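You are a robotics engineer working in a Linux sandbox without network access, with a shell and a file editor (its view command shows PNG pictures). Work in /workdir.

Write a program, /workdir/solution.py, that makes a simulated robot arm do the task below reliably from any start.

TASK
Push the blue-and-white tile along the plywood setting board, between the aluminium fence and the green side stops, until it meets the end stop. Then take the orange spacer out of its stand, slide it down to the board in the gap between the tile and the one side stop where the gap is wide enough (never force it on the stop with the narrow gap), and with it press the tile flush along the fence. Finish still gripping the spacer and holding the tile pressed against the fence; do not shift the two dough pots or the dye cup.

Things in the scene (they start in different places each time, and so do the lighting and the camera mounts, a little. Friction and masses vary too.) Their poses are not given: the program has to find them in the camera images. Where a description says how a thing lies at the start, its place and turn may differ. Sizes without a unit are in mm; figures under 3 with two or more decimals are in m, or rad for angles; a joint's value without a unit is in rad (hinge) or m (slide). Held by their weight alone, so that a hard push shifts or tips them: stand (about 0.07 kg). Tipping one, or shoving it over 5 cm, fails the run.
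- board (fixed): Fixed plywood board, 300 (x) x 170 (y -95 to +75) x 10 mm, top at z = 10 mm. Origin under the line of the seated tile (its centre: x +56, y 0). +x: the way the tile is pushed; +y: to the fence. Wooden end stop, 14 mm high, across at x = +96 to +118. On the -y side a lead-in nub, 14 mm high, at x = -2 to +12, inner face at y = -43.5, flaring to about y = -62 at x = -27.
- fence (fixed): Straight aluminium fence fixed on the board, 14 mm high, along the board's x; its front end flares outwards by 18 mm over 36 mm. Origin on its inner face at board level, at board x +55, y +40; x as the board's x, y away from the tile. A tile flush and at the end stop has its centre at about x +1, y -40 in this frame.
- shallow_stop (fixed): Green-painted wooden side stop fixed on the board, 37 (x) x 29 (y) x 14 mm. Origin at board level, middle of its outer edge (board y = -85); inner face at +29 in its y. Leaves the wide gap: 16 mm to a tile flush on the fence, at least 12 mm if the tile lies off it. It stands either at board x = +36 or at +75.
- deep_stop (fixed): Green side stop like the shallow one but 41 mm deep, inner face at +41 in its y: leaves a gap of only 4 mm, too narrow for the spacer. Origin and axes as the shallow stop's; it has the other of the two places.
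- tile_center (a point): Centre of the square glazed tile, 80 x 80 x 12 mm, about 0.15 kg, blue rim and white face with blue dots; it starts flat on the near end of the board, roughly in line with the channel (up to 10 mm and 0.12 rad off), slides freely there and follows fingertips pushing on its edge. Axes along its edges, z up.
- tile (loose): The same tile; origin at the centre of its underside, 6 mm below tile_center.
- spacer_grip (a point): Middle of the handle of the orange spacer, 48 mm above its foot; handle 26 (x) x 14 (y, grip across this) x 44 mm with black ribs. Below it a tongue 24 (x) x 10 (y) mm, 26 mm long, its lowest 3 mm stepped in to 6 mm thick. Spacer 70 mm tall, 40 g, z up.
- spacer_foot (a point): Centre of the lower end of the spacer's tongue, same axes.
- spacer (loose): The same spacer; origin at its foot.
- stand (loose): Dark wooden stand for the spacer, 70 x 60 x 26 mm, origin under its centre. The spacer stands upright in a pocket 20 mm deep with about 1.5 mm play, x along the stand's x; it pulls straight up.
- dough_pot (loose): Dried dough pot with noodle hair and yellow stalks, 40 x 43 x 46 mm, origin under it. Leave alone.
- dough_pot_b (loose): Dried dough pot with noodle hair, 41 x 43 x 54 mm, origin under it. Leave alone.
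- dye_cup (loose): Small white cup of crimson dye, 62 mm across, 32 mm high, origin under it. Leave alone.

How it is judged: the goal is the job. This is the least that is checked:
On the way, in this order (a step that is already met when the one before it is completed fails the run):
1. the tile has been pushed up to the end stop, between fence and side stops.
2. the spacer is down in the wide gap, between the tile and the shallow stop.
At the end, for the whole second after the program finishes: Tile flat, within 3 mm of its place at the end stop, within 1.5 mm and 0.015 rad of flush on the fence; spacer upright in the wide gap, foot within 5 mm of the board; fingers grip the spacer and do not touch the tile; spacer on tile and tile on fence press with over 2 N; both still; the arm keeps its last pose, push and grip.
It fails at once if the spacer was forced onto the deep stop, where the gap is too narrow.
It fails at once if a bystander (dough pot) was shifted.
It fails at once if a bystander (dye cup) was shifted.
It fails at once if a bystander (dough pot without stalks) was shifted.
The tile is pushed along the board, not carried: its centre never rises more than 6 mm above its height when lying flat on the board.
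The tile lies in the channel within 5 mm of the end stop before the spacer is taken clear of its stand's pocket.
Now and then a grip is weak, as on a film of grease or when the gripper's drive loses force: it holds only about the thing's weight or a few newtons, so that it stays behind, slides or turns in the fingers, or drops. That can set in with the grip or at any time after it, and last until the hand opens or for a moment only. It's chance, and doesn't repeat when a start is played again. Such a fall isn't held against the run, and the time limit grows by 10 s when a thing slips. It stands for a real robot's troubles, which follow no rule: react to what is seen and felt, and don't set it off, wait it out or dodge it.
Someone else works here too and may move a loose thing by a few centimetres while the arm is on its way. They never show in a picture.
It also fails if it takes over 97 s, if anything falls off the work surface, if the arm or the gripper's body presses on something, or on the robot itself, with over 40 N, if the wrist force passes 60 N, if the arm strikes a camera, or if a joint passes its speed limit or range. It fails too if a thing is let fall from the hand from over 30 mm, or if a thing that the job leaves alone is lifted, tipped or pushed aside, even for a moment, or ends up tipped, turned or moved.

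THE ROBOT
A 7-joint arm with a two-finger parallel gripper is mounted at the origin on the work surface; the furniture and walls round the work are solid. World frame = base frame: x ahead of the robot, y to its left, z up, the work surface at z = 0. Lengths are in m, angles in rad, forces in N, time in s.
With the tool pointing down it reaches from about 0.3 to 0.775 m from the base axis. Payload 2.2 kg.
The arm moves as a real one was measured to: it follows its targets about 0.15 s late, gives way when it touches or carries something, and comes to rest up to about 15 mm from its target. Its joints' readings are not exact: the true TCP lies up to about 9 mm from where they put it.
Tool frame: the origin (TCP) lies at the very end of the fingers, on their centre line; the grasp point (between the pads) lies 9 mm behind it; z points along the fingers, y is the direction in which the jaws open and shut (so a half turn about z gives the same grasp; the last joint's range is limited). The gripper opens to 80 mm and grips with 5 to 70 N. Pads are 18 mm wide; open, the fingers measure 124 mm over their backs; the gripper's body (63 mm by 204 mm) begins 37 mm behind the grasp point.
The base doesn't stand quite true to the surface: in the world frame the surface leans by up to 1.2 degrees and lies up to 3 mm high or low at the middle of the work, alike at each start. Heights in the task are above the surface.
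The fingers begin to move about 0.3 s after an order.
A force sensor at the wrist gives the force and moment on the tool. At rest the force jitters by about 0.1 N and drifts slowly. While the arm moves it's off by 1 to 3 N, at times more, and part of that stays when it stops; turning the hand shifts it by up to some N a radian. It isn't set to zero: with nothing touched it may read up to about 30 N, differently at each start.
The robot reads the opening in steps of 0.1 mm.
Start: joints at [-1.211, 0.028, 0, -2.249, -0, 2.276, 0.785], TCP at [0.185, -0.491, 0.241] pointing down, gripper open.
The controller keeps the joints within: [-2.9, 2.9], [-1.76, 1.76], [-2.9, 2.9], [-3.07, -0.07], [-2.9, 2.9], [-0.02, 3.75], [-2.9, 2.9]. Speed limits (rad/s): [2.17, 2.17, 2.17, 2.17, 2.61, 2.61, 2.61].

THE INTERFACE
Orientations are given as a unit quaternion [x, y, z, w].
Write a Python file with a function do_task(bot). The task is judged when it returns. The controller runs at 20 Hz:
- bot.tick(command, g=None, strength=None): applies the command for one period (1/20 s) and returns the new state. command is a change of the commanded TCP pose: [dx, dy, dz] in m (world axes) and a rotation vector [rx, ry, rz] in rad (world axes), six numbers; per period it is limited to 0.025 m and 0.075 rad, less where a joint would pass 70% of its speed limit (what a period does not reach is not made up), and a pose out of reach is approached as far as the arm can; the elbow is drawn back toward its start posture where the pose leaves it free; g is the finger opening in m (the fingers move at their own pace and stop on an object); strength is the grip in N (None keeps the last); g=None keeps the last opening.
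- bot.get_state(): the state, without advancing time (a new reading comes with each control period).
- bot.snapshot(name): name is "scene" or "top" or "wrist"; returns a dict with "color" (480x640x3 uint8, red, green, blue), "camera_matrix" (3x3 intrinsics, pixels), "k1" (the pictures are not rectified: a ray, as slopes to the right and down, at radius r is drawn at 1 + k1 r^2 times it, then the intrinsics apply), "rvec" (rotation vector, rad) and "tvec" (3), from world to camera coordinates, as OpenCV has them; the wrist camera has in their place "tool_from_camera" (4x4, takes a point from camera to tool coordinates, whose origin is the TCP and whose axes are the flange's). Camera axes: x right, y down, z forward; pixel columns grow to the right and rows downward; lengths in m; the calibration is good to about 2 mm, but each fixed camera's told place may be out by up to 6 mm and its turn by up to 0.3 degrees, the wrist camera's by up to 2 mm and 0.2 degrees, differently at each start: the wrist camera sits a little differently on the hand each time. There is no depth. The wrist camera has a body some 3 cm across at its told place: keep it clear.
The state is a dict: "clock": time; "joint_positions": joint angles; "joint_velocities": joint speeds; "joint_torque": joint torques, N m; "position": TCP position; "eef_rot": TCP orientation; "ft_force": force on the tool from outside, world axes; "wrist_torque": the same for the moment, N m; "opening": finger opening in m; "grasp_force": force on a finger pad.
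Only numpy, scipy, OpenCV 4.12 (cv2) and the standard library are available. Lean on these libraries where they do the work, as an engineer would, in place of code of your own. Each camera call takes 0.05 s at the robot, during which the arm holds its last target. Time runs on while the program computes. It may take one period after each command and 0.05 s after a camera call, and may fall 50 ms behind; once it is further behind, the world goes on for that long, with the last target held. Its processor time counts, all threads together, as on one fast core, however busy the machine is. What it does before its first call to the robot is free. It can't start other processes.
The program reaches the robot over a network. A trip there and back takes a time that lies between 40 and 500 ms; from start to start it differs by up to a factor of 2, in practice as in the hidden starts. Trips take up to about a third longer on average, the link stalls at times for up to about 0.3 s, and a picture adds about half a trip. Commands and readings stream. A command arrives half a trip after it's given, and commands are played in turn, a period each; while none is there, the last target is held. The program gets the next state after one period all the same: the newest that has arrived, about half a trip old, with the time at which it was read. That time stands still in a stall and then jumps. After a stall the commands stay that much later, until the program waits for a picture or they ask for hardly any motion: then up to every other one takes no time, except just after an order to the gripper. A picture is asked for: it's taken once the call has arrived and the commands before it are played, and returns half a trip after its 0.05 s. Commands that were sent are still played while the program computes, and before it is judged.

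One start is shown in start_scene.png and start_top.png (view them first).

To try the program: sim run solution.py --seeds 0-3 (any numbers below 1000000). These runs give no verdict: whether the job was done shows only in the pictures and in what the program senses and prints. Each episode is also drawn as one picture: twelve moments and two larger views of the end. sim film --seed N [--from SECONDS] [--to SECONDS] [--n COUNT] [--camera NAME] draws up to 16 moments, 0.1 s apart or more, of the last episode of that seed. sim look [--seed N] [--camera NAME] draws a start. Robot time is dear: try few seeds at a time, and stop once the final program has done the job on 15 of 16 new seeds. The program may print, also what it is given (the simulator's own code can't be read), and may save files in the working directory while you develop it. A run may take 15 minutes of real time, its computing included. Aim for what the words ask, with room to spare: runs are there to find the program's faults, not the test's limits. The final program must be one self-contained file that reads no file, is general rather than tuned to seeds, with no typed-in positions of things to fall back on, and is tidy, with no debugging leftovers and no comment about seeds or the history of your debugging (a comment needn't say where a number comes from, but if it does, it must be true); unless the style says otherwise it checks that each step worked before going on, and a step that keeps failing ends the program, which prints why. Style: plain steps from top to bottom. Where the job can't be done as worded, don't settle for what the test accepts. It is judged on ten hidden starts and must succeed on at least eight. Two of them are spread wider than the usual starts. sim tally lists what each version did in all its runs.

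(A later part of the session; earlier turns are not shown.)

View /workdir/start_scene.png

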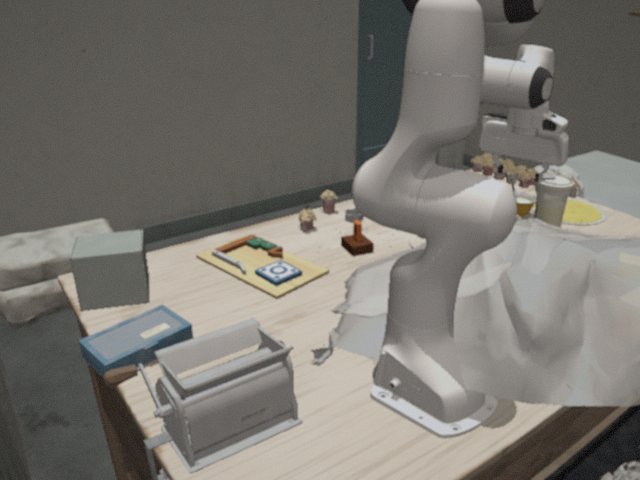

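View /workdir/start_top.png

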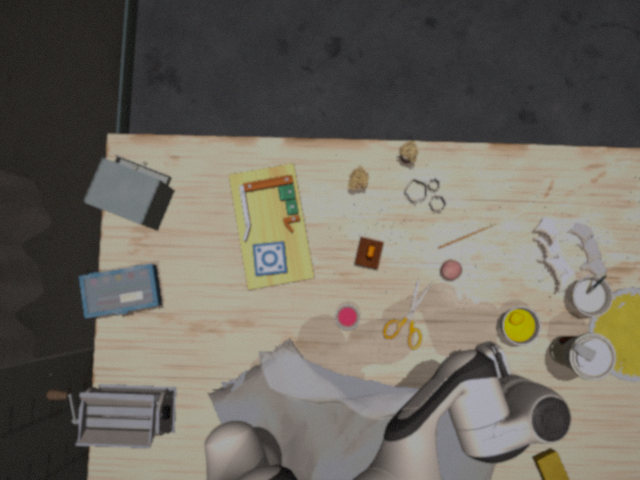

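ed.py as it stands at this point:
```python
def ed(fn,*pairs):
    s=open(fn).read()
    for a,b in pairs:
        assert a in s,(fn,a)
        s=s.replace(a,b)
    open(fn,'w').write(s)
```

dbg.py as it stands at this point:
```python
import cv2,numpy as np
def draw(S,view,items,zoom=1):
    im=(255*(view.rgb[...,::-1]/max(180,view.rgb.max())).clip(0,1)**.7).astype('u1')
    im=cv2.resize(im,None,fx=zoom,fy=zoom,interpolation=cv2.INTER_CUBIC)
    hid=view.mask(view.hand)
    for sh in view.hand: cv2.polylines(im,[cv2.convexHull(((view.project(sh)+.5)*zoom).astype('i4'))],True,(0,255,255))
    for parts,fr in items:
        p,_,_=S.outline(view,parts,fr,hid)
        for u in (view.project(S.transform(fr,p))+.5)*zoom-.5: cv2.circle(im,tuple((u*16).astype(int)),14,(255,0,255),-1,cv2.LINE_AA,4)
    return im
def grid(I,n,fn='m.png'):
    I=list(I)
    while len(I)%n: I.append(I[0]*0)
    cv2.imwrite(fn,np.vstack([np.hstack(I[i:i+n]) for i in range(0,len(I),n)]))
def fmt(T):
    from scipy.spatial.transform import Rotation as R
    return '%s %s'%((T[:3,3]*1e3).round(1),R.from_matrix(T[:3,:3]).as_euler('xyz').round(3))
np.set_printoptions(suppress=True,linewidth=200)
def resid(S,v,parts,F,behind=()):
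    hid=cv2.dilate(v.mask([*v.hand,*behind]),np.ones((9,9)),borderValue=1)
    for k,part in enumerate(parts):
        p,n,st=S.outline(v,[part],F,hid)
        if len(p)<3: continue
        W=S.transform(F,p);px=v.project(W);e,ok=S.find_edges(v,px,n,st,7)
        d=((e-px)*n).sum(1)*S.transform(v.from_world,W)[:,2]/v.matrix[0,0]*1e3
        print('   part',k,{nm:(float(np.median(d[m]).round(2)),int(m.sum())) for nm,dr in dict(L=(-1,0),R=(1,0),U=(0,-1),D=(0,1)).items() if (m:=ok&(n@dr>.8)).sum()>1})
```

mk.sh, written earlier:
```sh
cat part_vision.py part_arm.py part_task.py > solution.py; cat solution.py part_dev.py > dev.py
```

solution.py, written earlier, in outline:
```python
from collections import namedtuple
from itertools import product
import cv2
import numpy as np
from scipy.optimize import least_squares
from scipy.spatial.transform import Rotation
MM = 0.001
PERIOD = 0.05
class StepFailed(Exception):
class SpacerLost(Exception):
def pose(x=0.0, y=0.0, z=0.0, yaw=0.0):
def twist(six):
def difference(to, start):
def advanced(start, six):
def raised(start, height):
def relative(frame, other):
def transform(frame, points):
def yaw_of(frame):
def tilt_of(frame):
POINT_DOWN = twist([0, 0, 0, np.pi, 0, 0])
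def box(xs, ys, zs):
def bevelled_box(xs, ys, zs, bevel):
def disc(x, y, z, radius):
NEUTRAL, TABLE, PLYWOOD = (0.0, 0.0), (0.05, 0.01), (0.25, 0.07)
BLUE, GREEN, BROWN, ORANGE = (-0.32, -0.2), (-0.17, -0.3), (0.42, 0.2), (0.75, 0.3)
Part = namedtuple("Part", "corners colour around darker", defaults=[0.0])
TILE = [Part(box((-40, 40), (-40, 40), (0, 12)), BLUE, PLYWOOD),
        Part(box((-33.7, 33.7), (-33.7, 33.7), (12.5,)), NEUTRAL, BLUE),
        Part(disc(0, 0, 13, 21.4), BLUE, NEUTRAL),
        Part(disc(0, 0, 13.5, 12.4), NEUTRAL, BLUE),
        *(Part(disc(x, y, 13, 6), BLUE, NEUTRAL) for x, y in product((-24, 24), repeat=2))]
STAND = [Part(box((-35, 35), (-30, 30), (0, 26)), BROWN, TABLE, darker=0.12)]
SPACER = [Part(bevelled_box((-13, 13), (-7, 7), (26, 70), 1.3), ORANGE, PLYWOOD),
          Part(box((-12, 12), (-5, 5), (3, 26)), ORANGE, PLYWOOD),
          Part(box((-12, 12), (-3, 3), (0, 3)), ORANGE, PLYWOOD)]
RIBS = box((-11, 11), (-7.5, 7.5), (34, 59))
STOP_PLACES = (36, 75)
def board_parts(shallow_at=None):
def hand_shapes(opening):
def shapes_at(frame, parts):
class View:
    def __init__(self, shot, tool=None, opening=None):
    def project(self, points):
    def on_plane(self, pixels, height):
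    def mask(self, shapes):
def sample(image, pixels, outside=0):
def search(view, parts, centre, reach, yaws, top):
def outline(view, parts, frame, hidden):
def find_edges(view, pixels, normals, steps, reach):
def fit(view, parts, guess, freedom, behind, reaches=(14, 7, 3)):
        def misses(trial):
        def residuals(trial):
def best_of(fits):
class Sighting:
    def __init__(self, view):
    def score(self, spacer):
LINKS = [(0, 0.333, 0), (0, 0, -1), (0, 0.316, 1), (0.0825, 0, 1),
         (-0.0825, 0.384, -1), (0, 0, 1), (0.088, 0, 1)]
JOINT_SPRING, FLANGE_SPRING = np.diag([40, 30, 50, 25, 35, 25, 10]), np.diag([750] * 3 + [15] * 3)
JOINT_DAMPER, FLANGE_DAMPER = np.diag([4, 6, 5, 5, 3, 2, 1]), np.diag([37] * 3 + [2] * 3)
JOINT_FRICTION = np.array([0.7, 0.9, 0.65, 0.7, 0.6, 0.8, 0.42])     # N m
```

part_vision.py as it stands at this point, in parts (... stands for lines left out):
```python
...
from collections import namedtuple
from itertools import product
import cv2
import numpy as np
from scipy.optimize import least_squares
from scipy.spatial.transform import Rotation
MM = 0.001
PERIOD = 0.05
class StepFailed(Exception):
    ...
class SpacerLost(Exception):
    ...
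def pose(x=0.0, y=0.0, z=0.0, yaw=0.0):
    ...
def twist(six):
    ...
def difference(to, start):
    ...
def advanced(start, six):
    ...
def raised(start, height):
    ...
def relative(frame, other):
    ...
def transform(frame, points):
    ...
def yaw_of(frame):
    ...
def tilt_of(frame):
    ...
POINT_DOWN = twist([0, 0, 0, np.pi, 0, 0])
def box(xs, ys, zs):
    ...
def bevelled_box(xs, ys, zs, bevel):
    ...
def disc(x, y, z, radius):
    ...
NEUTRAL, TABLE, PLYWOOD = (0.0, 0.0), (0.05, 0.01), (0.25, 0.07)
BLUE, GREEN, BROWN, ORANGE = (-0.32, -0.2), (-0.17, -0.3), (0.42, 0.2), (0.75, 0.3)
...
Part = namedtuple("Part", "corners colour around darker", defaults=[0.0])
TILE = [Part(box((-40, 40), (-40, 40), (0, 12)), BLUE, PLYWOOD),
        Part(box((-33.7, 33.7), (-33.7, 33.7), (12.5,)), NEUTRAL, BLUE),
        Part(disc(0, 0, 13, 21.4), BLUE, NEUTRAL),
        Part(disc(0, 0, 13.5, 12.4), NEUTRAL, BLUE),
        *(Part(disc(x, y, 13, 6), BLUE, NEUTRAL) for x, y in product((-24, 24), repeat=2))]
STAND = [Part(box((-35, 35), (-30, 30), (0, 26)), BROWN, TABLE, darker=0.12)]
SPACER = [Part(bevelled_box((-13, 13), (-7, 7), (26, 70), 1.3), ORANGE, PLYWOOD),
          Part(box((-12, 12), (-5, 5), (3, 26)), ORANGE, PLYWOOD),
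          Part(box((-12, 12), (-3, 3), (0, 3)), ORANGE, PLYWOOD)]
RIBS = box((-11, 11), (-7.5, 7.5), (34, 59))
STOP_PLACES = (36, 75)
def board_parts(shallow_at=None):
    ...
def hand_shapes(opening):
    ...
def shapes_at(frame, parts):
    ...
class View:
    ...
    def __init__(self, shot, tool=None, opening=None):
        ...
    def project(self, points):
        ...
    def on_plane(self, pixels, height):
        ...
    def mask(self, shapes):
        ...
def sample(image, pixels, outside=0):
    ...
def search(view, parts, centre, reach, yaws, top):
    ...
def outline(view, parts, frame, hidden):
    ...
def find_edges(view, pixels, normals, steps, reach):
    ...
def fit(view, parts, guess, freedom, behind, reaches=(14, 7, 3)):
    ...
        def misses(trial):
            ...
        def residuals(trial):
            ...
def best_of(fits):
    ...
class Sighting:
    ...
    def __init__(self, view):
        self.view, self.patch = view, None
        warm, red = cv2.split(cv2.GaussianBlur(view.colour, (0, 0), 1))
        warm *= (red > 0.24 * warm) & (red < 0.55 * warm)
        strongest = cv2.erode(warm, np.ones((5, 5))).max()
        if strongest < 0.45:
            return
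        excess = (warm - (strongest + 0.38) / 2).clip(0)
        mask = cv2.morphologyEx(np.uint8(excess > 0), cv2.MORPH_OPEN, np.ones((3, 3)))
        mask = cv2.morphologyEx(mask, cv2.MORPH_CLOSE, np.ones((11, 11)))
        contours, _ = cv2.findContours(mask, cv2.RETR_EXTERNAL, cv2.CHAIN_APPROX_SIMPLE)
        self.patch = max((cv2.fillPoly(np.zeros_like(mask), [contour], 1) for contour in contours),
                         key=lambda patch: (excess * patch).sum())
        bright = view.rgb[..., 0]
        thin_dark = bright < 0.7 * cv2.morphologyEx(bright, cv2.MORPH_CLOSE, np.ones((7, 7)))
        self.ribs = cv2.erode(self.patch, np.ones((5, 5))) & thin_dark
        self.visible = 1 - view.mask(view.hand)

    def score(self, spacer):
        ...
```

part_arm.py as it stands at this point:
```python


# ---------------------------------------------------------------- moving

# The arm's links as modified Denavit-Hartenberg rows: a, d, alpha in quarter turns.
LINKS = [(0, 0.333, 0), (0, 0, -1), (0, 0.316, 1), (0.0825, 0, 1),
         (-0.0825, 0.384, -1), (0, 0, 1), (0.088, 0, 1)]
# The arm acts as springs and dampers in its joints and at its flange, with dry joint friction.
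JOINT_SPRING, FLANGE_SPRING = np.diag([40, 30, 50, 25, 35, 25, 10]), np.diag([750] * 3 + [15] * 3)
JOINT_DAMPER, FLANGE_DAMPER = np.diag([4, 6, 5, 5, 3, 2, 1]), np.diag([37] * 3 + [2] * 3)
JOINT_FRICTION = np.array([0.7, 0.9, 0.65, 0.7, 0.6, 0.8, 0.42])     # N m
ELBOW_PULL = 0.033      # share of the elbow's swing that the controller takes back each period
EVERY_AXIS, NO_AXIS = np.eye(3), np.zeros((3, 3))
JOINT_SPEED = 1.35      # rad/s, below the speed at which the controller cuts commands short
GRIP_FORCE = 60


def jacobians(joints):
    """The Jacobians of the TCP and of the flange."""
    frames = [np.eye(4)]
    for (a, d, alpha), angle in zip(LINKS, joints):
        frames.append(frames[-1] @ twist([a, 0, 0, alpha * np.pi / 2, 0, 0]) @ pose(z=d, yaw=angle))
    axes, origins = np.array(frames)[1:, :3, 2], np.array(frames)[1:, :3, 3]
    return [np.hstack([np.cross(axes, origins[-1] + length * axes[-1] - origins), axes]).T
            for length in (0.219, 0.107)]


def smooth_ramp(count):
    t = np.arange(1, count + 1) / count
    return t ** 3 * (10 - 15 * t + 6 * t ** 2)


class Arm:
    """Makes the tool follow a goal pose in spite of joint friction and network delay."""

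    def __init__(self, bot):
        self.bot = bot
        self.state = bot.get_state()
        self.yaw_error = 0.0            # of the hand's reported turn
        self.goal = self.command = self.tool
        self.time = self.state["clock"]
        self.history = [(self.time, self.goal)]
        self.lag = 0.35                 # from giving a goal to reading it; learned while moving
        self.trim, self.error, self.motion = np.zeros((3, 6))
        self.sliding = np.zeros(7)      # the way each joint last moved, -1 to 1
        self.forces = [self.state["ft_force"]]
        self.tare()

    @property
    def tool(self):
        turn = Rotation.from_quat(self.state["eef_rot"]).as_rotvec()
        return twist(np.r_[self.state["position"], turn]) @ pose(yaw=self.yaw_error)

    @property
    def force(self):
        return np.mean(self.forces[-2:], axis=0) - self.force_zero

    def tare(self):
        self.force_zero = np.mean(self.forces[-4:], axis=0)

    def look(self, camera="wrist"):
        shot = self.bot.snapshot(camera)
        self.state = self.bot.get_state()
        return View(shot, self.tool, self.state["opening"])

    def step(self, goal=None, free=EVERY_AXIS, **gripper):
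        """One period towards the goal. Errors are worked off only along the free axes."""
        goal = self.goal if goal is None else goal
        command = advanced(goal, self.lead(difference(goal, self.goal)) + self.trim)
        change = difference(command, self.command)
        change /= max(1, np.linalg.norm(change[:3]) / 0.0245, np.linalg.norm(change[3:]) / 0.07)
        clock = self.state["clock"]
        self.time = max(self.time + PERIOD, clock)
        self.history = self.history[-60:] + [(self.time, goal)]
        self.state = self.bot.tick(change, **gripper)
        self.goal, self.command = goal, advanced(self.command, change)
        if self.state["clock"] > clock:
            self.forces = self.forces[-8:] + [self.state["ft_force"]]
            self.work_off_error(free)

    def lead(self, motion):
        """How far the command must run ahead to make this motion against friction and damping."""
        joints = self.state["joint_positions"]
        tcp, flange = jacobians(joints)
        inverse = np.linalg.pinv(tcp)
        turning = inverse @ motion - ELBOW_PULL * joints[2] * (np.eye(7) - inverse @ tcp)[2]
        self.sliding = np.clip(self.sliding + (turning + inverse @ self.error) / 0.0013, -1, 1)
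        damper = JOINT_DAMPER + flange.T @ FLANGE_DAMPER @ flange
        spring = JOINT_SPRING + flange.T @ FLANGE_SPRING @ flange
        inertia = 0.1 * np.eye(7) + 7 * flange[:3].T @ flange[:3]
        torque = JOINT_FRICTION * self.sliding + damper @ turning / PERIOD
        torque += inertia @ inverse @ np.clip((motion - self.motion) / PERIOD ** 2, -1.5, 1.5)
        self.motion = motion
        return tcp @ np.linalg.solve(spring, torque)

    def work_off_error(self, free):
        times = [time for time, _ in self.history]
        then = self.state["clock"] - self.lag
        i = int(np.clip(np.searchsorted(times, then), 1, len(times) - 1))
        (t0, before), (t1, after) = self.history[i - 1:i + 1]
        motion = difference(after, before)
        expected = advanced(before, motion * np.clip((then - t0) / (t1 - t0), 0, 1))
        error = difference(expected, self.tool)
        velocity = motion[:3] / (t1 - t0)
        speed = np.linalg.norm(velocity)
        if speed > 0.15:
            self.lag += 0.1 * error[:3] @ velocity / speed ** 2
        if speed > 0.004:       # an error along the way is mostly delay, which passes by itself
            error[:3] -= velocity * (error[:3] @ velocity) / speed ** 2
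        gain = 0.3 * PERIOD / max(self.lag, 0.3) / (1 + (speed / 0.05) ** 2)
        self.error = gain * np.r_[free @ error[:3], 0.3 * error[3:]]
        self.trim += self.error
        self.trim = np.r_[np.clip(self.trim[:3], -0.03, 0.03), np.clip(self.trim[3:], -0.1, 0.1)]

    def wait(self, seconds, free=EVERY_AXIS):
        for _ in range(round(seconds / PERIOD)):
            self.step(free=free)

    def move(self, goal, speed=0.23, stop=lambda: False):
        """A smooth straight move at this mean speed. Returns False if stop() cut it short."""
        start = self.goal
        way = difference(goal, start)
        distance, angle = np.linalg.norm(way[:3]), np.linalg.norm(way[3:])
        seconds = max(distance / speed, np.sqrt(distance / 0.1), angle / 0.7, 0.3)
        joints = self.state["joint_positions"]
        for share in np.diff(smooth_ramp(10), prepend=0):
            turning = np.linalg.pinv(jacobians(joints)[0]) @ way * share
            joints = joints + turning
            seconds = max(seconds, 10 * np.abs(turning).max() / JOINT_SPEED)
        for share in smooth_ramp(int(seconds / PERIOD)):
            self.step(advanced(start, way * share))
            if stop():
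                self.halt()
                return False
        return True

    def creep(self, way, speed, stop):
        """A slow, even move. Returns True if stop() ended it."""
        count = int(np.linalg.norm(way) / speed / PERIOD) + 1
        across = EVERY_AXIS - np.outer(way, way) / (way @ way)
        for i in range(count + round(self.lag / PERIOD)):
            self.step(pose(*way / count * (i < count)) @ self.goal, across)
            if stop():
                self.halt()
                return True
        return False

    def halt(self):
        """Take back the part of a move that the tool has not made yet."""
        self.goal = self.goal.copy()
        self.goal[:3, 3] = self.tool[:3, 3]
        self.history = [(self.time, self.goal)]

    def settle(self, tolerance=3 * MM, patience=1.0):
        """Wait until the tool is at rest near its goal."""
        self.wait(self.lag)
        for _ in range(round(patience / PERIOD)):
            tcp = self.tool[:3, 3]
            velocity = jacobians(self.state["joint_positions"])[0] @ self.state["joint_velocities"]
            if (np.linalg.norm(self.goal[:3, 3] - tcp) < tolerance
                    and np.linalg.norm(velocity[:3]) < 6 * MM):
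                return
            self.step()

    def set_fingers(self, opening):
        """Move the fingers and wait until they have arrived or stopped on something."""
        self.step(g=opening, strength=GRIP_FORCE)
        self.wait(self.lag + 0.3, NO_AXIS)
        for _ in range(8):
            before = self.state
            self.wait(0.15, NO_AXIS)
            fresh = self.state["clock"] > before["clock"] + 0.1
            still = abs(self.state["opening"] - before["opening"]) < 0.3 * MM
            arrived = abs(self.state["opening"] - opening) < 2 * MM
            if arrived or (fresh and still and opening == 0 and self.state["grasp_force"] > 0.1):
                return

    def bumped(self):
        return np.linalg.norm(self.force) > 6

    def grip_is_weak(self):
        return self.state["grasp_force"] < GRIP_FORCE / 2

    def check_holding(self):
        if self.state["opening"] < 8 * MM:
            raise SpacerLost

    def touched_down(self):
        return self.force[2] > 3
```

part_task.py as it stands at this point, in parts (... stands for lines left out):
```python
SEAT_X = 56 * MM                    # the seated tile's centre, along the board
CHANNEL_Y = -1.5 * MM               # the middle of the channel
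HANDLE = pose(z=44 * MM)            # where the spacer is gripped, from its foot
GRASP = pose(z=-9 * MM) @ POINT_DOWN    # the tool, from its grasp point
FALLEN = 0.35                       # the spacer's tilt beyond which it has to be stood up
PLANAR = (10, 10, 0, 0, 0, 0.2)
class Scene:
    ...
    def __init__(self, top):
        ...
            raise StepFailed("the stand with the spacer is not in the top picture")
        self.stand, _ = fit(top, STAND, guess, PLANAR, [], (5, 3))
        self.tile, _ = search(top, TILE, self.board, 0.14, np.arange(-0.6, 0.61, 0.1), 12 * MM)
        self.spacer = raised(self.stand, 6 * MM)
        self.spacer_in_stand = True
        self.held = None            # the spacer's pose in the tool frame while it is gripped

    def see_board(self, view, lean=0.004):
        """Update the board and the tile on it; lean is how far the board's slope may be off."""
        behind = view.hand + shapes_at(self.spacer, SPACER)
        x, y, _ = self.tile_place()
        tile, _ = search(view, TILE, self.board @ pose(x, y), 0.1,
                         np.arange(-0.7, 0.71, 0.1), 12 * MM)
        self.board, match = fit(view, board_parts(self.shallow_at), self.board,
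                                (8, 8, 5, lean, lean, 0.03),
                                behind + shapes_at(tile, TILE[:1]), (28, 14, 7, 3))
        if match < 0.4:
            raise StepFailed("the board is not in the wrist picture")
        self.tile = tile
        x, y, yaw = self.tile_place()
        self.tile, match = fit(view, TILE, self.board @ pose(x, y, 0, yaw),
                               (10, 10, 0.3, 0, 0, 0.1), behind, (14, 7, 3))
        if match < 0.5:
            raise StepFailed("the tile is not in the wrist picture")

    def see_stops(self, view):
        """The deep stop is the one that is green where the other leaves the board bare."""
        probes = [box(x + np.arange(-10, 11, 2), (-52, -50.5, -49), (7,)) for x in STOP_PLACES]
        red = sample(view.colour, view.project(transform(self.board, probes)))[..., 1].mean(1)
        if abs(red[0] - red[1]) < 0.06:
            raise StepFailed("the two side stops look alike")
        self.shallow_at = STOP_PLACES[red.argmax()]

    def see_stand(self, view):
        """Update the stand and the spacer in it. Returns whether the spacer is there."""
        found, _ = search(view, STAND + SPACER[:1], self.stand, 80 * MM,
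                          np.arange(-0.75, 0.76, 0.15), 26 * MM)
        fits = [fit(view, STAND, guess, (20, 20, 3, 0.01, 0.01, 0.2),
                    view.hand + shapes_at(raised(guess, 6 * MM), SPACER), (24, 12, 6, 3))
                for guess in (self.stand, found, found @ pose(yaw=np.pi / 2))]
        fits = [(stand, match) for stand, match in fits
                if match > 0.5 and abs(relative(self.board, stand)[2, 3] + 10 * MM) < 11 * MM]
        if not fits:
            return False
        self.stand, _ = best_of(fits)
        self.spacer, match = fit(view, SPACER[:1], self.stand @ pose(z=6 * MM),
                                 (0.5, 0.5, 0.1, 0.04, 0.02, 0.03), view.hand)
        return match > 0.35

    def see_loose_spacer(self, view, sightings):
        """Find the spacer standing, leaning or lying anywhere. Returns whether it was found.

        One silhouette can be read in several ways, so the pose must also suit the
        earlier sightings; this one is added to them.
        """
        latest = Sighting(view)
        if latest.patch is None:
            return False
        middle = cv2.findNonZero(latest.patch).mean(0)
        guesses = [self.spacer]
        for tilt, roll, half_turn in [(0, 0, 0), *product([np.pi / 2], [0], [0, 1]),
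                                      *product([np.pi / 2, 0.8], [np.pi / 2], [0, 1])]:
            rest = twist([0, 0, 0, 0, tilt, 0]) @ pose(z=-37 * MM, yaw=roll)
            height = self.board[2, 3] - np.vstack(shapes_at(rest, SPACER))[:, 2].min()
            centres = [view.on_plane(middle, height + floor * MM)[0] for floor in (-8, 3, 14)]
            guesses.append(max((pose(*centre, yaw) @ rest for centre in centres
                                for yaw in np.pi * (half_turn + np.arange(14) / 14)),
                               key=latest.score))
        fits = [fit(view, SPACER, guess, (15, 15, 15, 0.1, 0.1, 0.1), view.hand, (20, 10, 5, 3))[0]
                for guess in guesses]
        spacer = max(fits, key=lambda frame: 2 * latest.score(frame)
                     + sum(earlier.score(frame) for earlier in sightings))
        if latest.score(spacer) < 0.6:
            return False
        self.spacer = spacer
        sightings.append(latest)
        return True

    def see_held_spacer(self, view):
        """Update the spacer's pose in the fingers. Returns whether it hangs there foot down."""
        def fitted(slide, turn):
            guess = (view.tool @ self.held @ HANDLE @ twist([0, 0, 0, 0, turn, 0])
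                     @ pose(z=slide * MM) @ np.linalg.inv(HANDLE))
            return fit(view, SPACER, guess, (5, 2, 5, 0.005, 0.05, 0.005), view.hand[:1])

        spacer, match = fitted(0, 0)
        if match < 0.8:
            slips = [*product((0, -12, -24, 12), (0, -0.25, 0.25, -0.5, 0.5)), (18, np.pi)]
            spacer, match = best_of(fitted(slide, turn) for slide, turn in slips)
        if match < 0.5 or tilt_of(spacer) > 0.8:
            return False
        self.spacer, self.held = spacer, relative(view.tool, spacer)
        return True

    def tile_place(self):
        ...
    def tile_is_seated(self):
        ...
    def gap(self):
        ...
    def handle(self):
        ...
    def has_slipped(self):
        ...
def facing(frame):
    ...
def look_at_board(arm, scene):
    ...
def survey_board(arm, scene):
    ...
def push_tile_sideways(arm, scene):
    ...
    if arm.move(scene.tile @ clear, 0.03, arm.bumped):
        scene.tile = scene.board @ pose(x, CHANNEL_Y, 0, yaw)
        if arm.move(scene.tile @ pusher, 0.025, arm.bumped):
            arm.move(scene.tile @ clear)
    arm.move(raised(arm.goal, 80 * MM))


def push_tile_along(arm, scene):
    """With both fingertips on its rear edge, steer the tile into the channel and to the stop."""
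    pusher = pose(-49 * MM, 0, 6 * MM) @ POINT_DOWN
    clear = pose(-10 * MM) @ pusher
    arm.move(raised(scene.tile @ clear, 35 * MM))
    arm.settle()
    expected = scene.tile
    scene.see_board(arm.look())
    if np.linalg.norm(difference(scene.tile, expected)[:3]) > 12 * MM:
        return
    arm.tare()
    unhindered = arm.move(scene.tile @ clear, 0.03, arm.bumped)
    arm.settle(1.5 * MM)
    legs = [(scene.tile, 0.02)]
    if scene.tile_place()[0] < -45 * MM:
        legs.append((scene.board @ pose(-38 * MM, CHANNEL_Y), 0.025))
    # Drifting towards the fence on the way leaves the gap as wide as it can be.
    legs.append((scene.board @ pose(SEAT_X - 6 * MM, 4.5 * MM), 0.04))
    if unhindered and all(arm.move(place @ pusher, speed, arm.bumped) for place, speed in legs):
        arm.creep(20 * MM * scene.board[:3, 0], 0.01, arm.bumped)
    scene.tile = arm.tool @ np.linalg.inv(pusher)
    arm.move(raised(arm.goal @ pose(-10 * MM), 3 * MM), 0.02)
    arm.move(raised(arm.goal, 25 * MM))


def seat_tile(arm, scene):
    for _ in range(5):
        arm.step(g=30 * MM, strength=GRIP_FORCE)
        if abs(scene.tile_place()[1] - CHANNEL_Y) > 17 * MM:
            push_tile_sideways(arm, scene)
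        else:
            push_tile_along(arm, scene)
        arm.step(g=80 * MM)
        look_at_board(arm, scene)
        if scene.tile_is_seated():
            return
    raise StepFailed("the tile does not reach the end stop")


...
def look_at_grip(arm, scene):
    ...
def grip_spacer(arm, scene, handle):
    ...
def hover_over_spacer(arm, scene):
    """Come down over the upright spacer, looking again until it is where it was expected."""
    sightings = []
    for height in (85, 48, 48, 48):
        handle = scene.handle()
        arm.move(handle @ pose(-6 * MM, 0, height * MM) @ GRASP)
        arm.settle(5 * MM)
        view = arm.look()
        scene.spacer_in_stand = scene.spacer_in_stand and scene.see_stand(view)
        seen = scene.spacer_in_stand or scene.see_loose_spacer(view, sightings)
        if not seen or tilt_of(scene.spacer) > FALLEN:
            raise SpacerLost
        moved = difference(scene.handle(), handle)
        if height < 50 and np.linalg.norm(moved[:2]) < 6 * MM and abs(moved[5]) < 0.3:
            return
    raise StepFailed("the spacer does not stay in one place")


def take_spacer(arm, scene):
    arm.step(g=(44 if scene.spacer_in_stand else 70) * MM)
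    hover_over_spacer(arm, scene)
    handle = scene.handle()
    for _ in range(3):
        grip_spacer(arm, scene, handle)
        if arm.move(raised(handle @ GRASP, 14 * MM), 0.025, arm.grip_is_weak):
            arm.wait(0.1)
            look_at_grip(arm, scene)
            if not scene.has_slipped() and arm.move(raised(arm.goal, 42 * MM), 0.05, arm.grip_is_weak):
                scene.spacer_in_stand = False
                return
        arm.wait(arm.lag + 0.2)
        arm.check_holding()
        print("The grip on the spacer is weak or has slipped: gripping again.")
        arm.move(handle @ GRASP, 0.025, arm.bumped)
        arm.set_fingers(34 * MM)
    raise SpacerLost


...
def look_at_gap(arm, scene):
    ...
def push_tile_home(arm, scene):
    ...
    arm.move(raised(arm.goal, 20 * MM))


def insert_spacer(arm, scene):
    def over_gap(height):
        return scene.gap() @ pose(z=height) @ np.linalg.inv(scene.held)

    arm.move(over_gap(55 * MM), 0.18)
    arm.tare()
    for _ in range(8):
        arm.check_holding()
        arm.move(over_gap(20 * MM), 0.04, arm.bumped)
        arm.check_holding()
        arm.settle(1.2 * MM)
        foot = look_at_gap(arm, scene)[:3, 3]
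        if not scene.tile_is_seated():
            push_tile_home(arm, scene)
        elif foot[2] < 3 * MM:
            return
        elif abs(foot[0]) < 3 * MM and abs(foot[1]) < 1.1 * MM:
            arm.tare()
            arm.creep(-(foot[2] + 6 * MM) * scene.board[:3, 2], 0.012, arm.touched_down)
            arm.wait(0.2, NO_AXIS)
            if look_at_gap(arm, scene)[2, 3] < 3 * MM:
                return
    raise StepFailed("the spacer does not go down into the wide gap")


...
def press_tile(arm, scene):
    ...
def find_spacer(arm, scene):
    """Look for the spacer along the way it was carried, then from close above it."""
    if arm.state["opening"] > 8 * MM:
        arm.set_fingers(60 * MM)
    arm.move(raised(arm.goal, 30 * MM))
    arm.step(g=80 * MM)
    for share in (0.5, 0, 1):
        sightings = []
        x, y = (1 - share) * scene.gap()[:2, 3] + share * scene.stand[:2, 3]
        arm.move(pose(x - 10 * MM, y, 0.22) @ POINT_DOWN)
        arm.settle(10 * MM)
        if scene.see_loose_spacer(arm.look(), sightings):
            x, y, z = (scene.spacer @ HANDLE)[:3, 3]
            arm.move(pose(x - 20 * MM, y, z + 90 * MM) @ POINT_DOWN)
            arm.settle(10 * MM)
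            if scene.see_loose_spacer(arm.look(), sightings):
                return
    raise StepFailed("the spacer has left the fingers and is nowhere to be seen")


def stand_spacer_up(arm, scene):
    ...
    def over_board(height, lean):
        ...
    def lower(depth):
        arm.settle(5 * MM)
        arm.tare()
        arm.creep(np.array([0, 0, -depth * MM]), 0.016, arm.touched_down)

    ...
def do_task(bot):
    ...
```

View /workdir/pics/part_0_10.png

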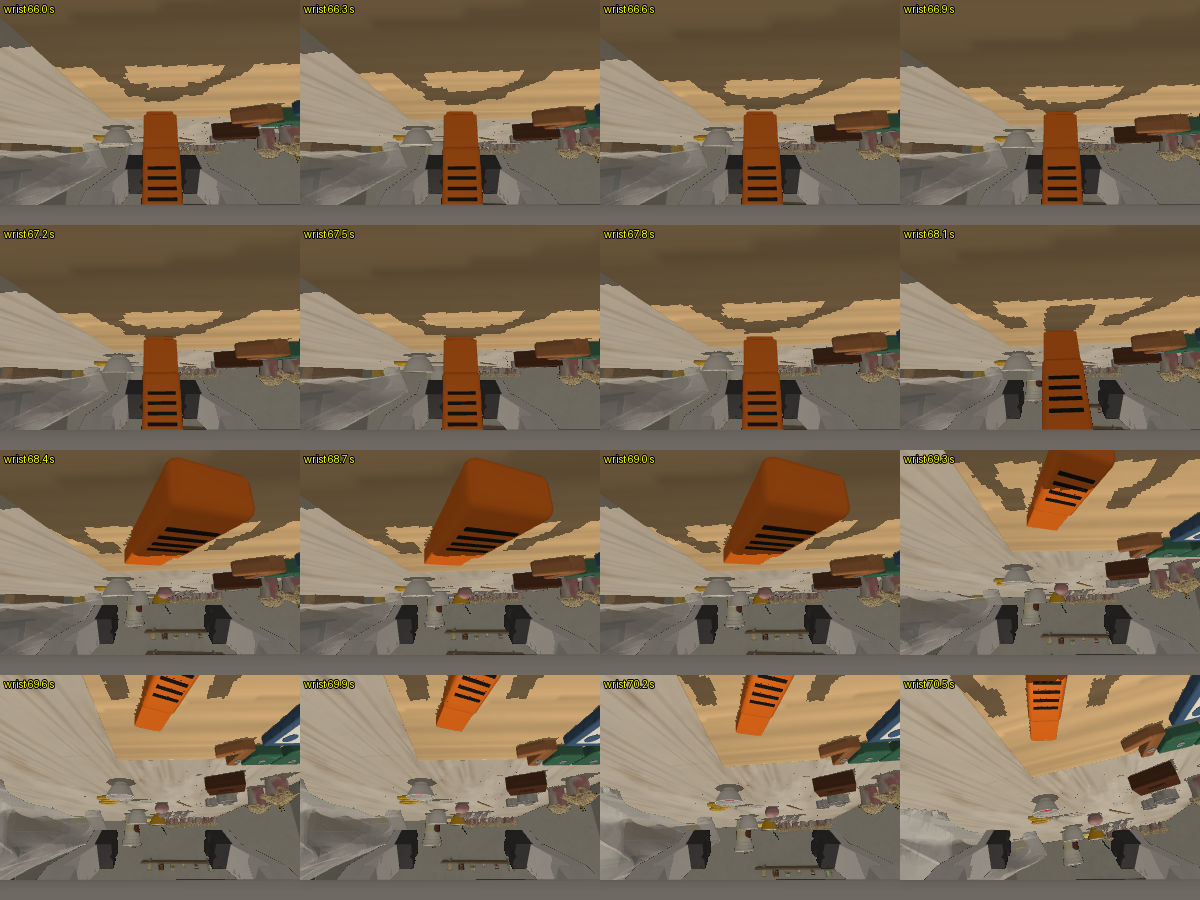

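```bash
cd /workdir; python3 - <<'E'
from ed import ed
ed('part_vision.py',
('''        warm, red = cv2.split(cv2.GaussianBlur(view.colour, (0, 0), 1))
        warm *= (red > 0.24 * warm) & (red < 0.55 * warm)
''','''        smooth = cv2.GaussianBlur(view.rgb, (0, 0), 1.2)
        haze = np.percentile(smooth[..., 2], 0.1)
        r, g, b = cv2.split((smooth - haze).clip(0) + 3)
        warm, red = (r - b) / (r + b), (r - g) / (r + g)
        warm *= (red > 0.22 * warm) & (red < 0.52 * warm) & (r > 35)
'''),("strongest < 0.45","strongest < 0.6"),("(strongest + 0.38) / 2","(strongest + 0.5) / 2"))
s=open('part_arm.py').read()
a=s.index("    def work_off_error");b=s.index("    def settle")
s=s[:a]+'''    def work_off_error(self, free):
        """Integrate the error against the goal that was given one lag before this reading."""
        times = [time for time, _ in self.history]
        then = self.state["clock"] - self.lag
        i = int(np.clip(np.searchsorted(times, then), 1, len(times) - 1))
        (t0, before), (t1, after) = self.history[i - 1:i + 1]
        rates = difference(after, before) / (t1 - t0)
        self.expected = advanced(before, rates * np.clip(then - t0, 0, t1 - t0))
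        error = difference(self.expected, self.tool)
        speed, turning = np.linalg.norm(rates[:3]), np.linalg.norm(rates[3:])
        if speed > 0.004:       # an error along the way is mostly delay, which passes by itself
            delay = error[:3] @ rates[:3] / speed ** 2
            error[:3] -= delay * rates[:3]
            if speed > 0.15:
                self.lag = np.clip(self.lag + 0.1 * delay, 0.1, 0.9)
        gain = 0.3 * PERIOD / max(self.lag, 0.3) / (1 + (speed / 0.05) ** 2 + (turning / 0.1) ** 2)
        self.error = gain * np.r_[free @ error[:3], 0.3 * error[3:]]
        self.trim = np.clip(self.trim + self.error, -TRIM_LIMIT, TRIM_LIMIT)

    def wait(self, seconds, free=EVERY_AXIS):
        for _ in range(round(seconds / PERIOD)):
            self.step(free=free)

    def move(self, goal, speed=0.23, stop=lambda: False):
        """A smooth straight move at this mean speed. Returns False if stop() cut it short."""
        start = self.goal
        way = difference(goal, start)
        distance, angle = np.linalg.norm(way[:3]), np.linalg.norm(way[3:])
        pace = PERIOD / max(distance / speed, np.sqrt(distance / 0.1), angle / 0.7, 0.3)
        t = 0
        while t < 1:
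            stride = way * (smooth_ramp(t + pace) - smooth_ramp(t))
            fastest = np.abs(np.linalg.pinv(jacobians(self.joints)[0]) @ stride).max() / PERIOD
            t += pace / max(1, fastest / JOINT_SPEED)
            self.step(advanced(start, way * smooth_ramp(t)))
            if stop():
                self.halt(self.tool)
                return False
        return True

    def creep(self, way, speed, stop):
        """A slow, even move up to a contact, which it keeps. Returns whether stop() ended it."""
        count = int(np.linalg.norm(way) / speed / PERIOD) + 1
        across = EVERY_AXIS - np.outer(way, way) / (way @ way)
        for i in range(count + round(self.lag / PERIOD)):
            self.step(pose(*way / count * (i < count)) @ self.goal, across)
            if stop():
                self.halt(self.expected)
                return True
        return False

    def halt(self, place):
        """Take the goal back to a place that it has already passed."""
        self.goal = pose(*place[:3, 3] - self.goal[:3, 3]) @ self.goal
        self.history = [(self.time, self.goal)]

'''+s[b:]
open('part_arm.py','w').write(s)
ed('part_arm.py',
("def smooth_ramp(count):\n    t = np.arange(1, count + 1) / count\n","def smooth_ramp(t):\n    t = min(t, 1)\n"),
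("JOINT_SPEED = 1.35 ","TRIM_LIMIT = np.array([0.03] * 3 + [0.1] * 3)\nJOINT_SPEED = 1.3  "),
("self.goal = self.command = self.tool\n","self.goal = self.command = self.expected = self.tool\n        self.joints = self.state[\"joint_positions\"]     # as they will be at the goal\n"),
('''        joints = self.state["joint_positions"]
        tcp, flange = jacobians(joints)''','''        tcp, flange = jacobians(self.joints)'''),
("ELBOW_PULL * joints[2] * (np.eye(7) - inverse @ tcp)[2]\n","ELBOW_PULL * self.joints[2] * (np.eye(7) - inverse @ tcp)[2]\n        self.joints = self.joints + turning + 0.02 * (self.state[\"joint_positions\"] - self.joints)\n"))
s=open('part_task.py').read()
a=s.index("def push_tile_along");b=s.index("def seat_tile")
s=s[:a]+'''def steer_tile(arm, scene, pusher):
    """From just behind the tile, push it through the channel's mouth and on to the end stop."""
    def push_to(x, y, speed):
        return (scene.tile_place()[0] > (x - 2) * MM
                or arm.move(scene.board @ pose(x * MM, y * MM) @ pusher, speed, arm.bumped))

    if not (arm.move(scene.tile @ pusher, 0.02, arm.bumped) and push_to(-48, -1, 0.025)):
        return
    arm.settle(2 * MM)
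    view = arm.look()
    scene.tile = view.tool @ np.linalg.inv(pusher)
    scene.see_tile(view)
    pusher = pose(y=relative(scene.tile, view.tool)[1, 3]) @ pusher
    # The tile's corner can catch where the fence's straight part begins, so it passes there on
    # the side of the nub. Drifting to the fence afterwards leaves the gap as wide as it can be.
    if push_to(-39, -1.5, 0.02) and push_to(-27, -4, 0.015) and push_to(48, 5, 0.04):
        arm.creep(22 * MM * scene.board[:3, 0], 0.012, arm.bumped)


def push_tile_along(arm, scene):
    """Set both fingertips down behind the tile, push it, and lift them off again."""
    pusher = pose(-49 * MM, 0, 6 * MM) @ POINT_DOWN
    clear = pose(-10 * MM) @ pusher
    arm.move(raised(scene.tile @ clear, 35 * MM))
    arm.settle()
    expected = scene.tile
    scene.see_board(arm.look())
    if np.linalg.norm(difference(scene.tile, expected)[:3]) > 12 * MM:
        return
    arm.tare()
    if arm.move(scene.tile @ clear, 0.03, arm.bumped):
        arm.settle(1.5 * MM)
        steer_tile(arm, scene, pusher)
        scene.tile = arm.tool @ np.linalg.inv(pusher)
        arm.move(raised(arm.tool @ pose(-8 * MM), 3 * MM), 0.03)
    arm.move(raised(arm.goal, 25 * MM))


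'''+s[b:]
a=s.index("    def see_board");b=s.index("    def see_stops")
s=s[:a]+'''    def see_board(self, view, lean=0.004):
        """Update the board and the tile on it; lean is how far the board's slope may be off."""
        behind = (view.hand + shapes_at(self.spacer, SPACER)
                  + shapes_at(self.search_tile(view), TILE[:1]))
        self.board, match = fit(view, board_parts(self.shallow_at), self.board,
                                (8, 8, 5, lean, lean, 0.03), behind, (28, 14, 7, 3))
        if match < 0.4:
            raise StepFailed("the board is not in the wrist picture")
        self.see_tile(view)

    def search_tile(self, view):
        x, y, _ = self.tile_place()
        return search(view, TILE, self.board @ pose(x, y), 0.08,
                      np.arange(-0.7, 0.71, 0.1), 12 * MM)[0]

    def see_tile(self, view):
        self.tile, match = fit(view, TILE, self.search_tile(view), (10, 10, 0.3, 0, 0, 0.1),
                               view.hand + shapes_at(self.spacer, SPACER))
        if match < 0.4:
            raise StepFailed("the tile is not in the wrist picture")

'''+s[b:]
open('part_task.py','w').write(s)
ed('part_task.py',
("(0.5, 0.5, 0.1, 0.04, 0.02, 0.03)","(0.3, 0.3, 0.1, 0.01, 0.01, 0.005)"),
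('''        spacer = max(fits, key=lambda frame: 2 * latest.score(frame)
                     + sum(earlier.score(frame) for earlier in sightings))
        if latest.score(spacer) < 0.6:''','''        spacer = max(filter(self.can_rest, fits), default=None, key=lambda frame:
                     2 * latest.score(frame) + sum(earlier.score(frame) for earlier in sightings))
        if spacer is None or latest.score(spacer) < 0.55:'''),
('''    def see_held_spacer''','''    def can_rest(self, spacer):
        """Whether its lowest point is between the table and the top of the stand."""
        corners = np.vstack(shapes_at(relative(self.board, spacer), SPACER))
        return -25 * MM < corners[:, 2].min() < 28 * MM

    def see_held_spacer'''),
("raised(arm.goal, 42 * MM), 0.05","raised(arm.goal, 52 * MM), 0.06"),("over_gap(55 * MM)","over_gap(62 * MM)"),("over_gap(20 * MM), 0.04","over_gap(20 * MM), 0.05"),
('''    for share in (0.5, 0, 1):
        sightings = []
        x, y = (1 - share) * scene.gap()[:2, 3] + share * scene.stand[:2, 3]
''','''    last_seen, gap = scene.spacer[:2, 3], scene.gap()[:2, 3]
    for x, y in ((last_seen + gap) / 2, last_seen, gap, gap - (0.15, 0)):
        sightings = []
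'''),
("        arm.settle(5 * MM)\n        arm.tare()\n        arm.creep(np.array","        arm.settle(4 * MM)\n        arm.tare()\n        arm.creep(np.array"))
E
sh mk.sh; cat dev.py part_drop.py > devdrop.py; cat > t14.py <<'E'
import sys,pickle,time,solution as S
from solution import *
from dbg import *
cv2.setNumThreads(1);I=[]
for r,groups in dict(r1716197=[(7,8),(9,10)],r1717213=[(11,12),(13,),(14,),(15,17)],r1715578=[(7,8),(10,11)],r1716080=[(11,12),(13,14,15)],r1698184=[(8,9)],r1611015=[(4,),(6,)],r1612113=[(4,)]).items():
  L=pickle.load(open(f'd/{r}.pkl','rb'));V=[View(*p[:3]) for p in L['pics']];s=Scene(V[0]);s.board=[f[3] for f in L['fits'] if f[1]=='board' and f[0]==3][0]
  for g in groups:
    sg=[]
    for n in g:
        ok=s.see_loose_spacer(V[n],sg);x=Sighting(V[n]);print(r,n,ok,(relative(s.board,s.spacer@HANDLE)[:3,3]*1e3).round(1),s.spacer[:3,2].round(2),x.patch is not None and round(x.score(s.spacer),2))
        im=draw(S,V[n],[(SPACER,s.spacer)] if ok else [])
        if x.patch is not None: cv2.drawContours(im,cv2.findContours(x.patch,0,2)[0],-1,(255,0,0))
        c=np.clip(V[n].project(transform(s.spacer,(0,0,.035))).astype(int),150,(490,330));I.append(im[c[1]-150:c[1]+150,c[0]-150:c[0]+150])
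grid(I,6)
E
python3 t14.py
```

View /workdir/m.png

```text
r1716197 7 True [ -27.8 -183.9   -6.2] [0.84 0.54 0.02] 0.83
r1716197 8 True [ -28.3 -181.4   -5.7] [ 0.84  0.55 -0.02] 0.89
r1716197 9 True [-93.4   0.   42.5] [0.04 0.01 1.  ] 0.85
r1716197 10 True [-94.7   0.9  41.6] [-0. -0.  1.] 0.88
r1717213 11 True [  64.2 -113.1    3.1] [-0.1   0.99  0.04] 0.79
r1717213 12 True [  62.1 -111.7   -4.9] [-0.11  0.99  0.11] 0.77
r1717213 13 True [-94.9  -3.3  43.1] [0.04 0.01 1.  ] 0.71
r1717213 14 False [-94.9  -3.3  43.1] [0.04 0.01 1.  ] False
r1717213 15 True [-113.7    0.6    8.7] [ 1.   -0.04 -0.05] 0.7
r1717213 17 True [-96.2  -3.2  38. ] [-0.02 -0.    1.  ] 0.72
r1715578 7 True [16.9 -2.2 10.7] [-0.45  0.89 -0.  ] 0.84
r1715578 8 True [16.1 -1.4 17.9] [-0.45  0.89 -0.03] 0.89
r1715578 10 True [-65.2   2.2  52.3] [0.71 0.04 0.71] 0.82
r1715578 11 True [-95.4  29.9   3.8] [ 0.47  0.88 -0.05] 0.87
r1716080 11 True [40.9 -7.4  8.4] [0.23 0.97 0.02] 0.85
r1716080 12 True [38.7 -7.8 15.6] [ 0.22  0.97 -0.08] 0.9
r1716080 13 True [-99.7   0.1  36.5] [-0.01  0.03  1.  ] 0.84
r1716080 14 True [-99.4   0.1  40.9] [-0.01  0.01  1.  ] 0.87
r1716080 15 True [-106.6   -2.9   39.6] [ 0.05 -0.05  1.  ] 0.63
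r1698184 8 True [ 77.2 -19.9  26.7] [-0.04  0.76  0.65] 0.89
r1698184 9 True [ 74.6 -21.7  29. ] [-0.05  0.75  0.66] 0.9
r1611015 4 True [ -51.5 -183.1   31.7] [-0.04  0.04  1.  ] 0.91
r1611015 6 True [ -50.  -177.8   33.3] [0.   0.01 1.  ] 0.77
r1612113 4 True [ -55.6 -321.1   32.3] [0.01 0.03 1.  ] 0.93
```

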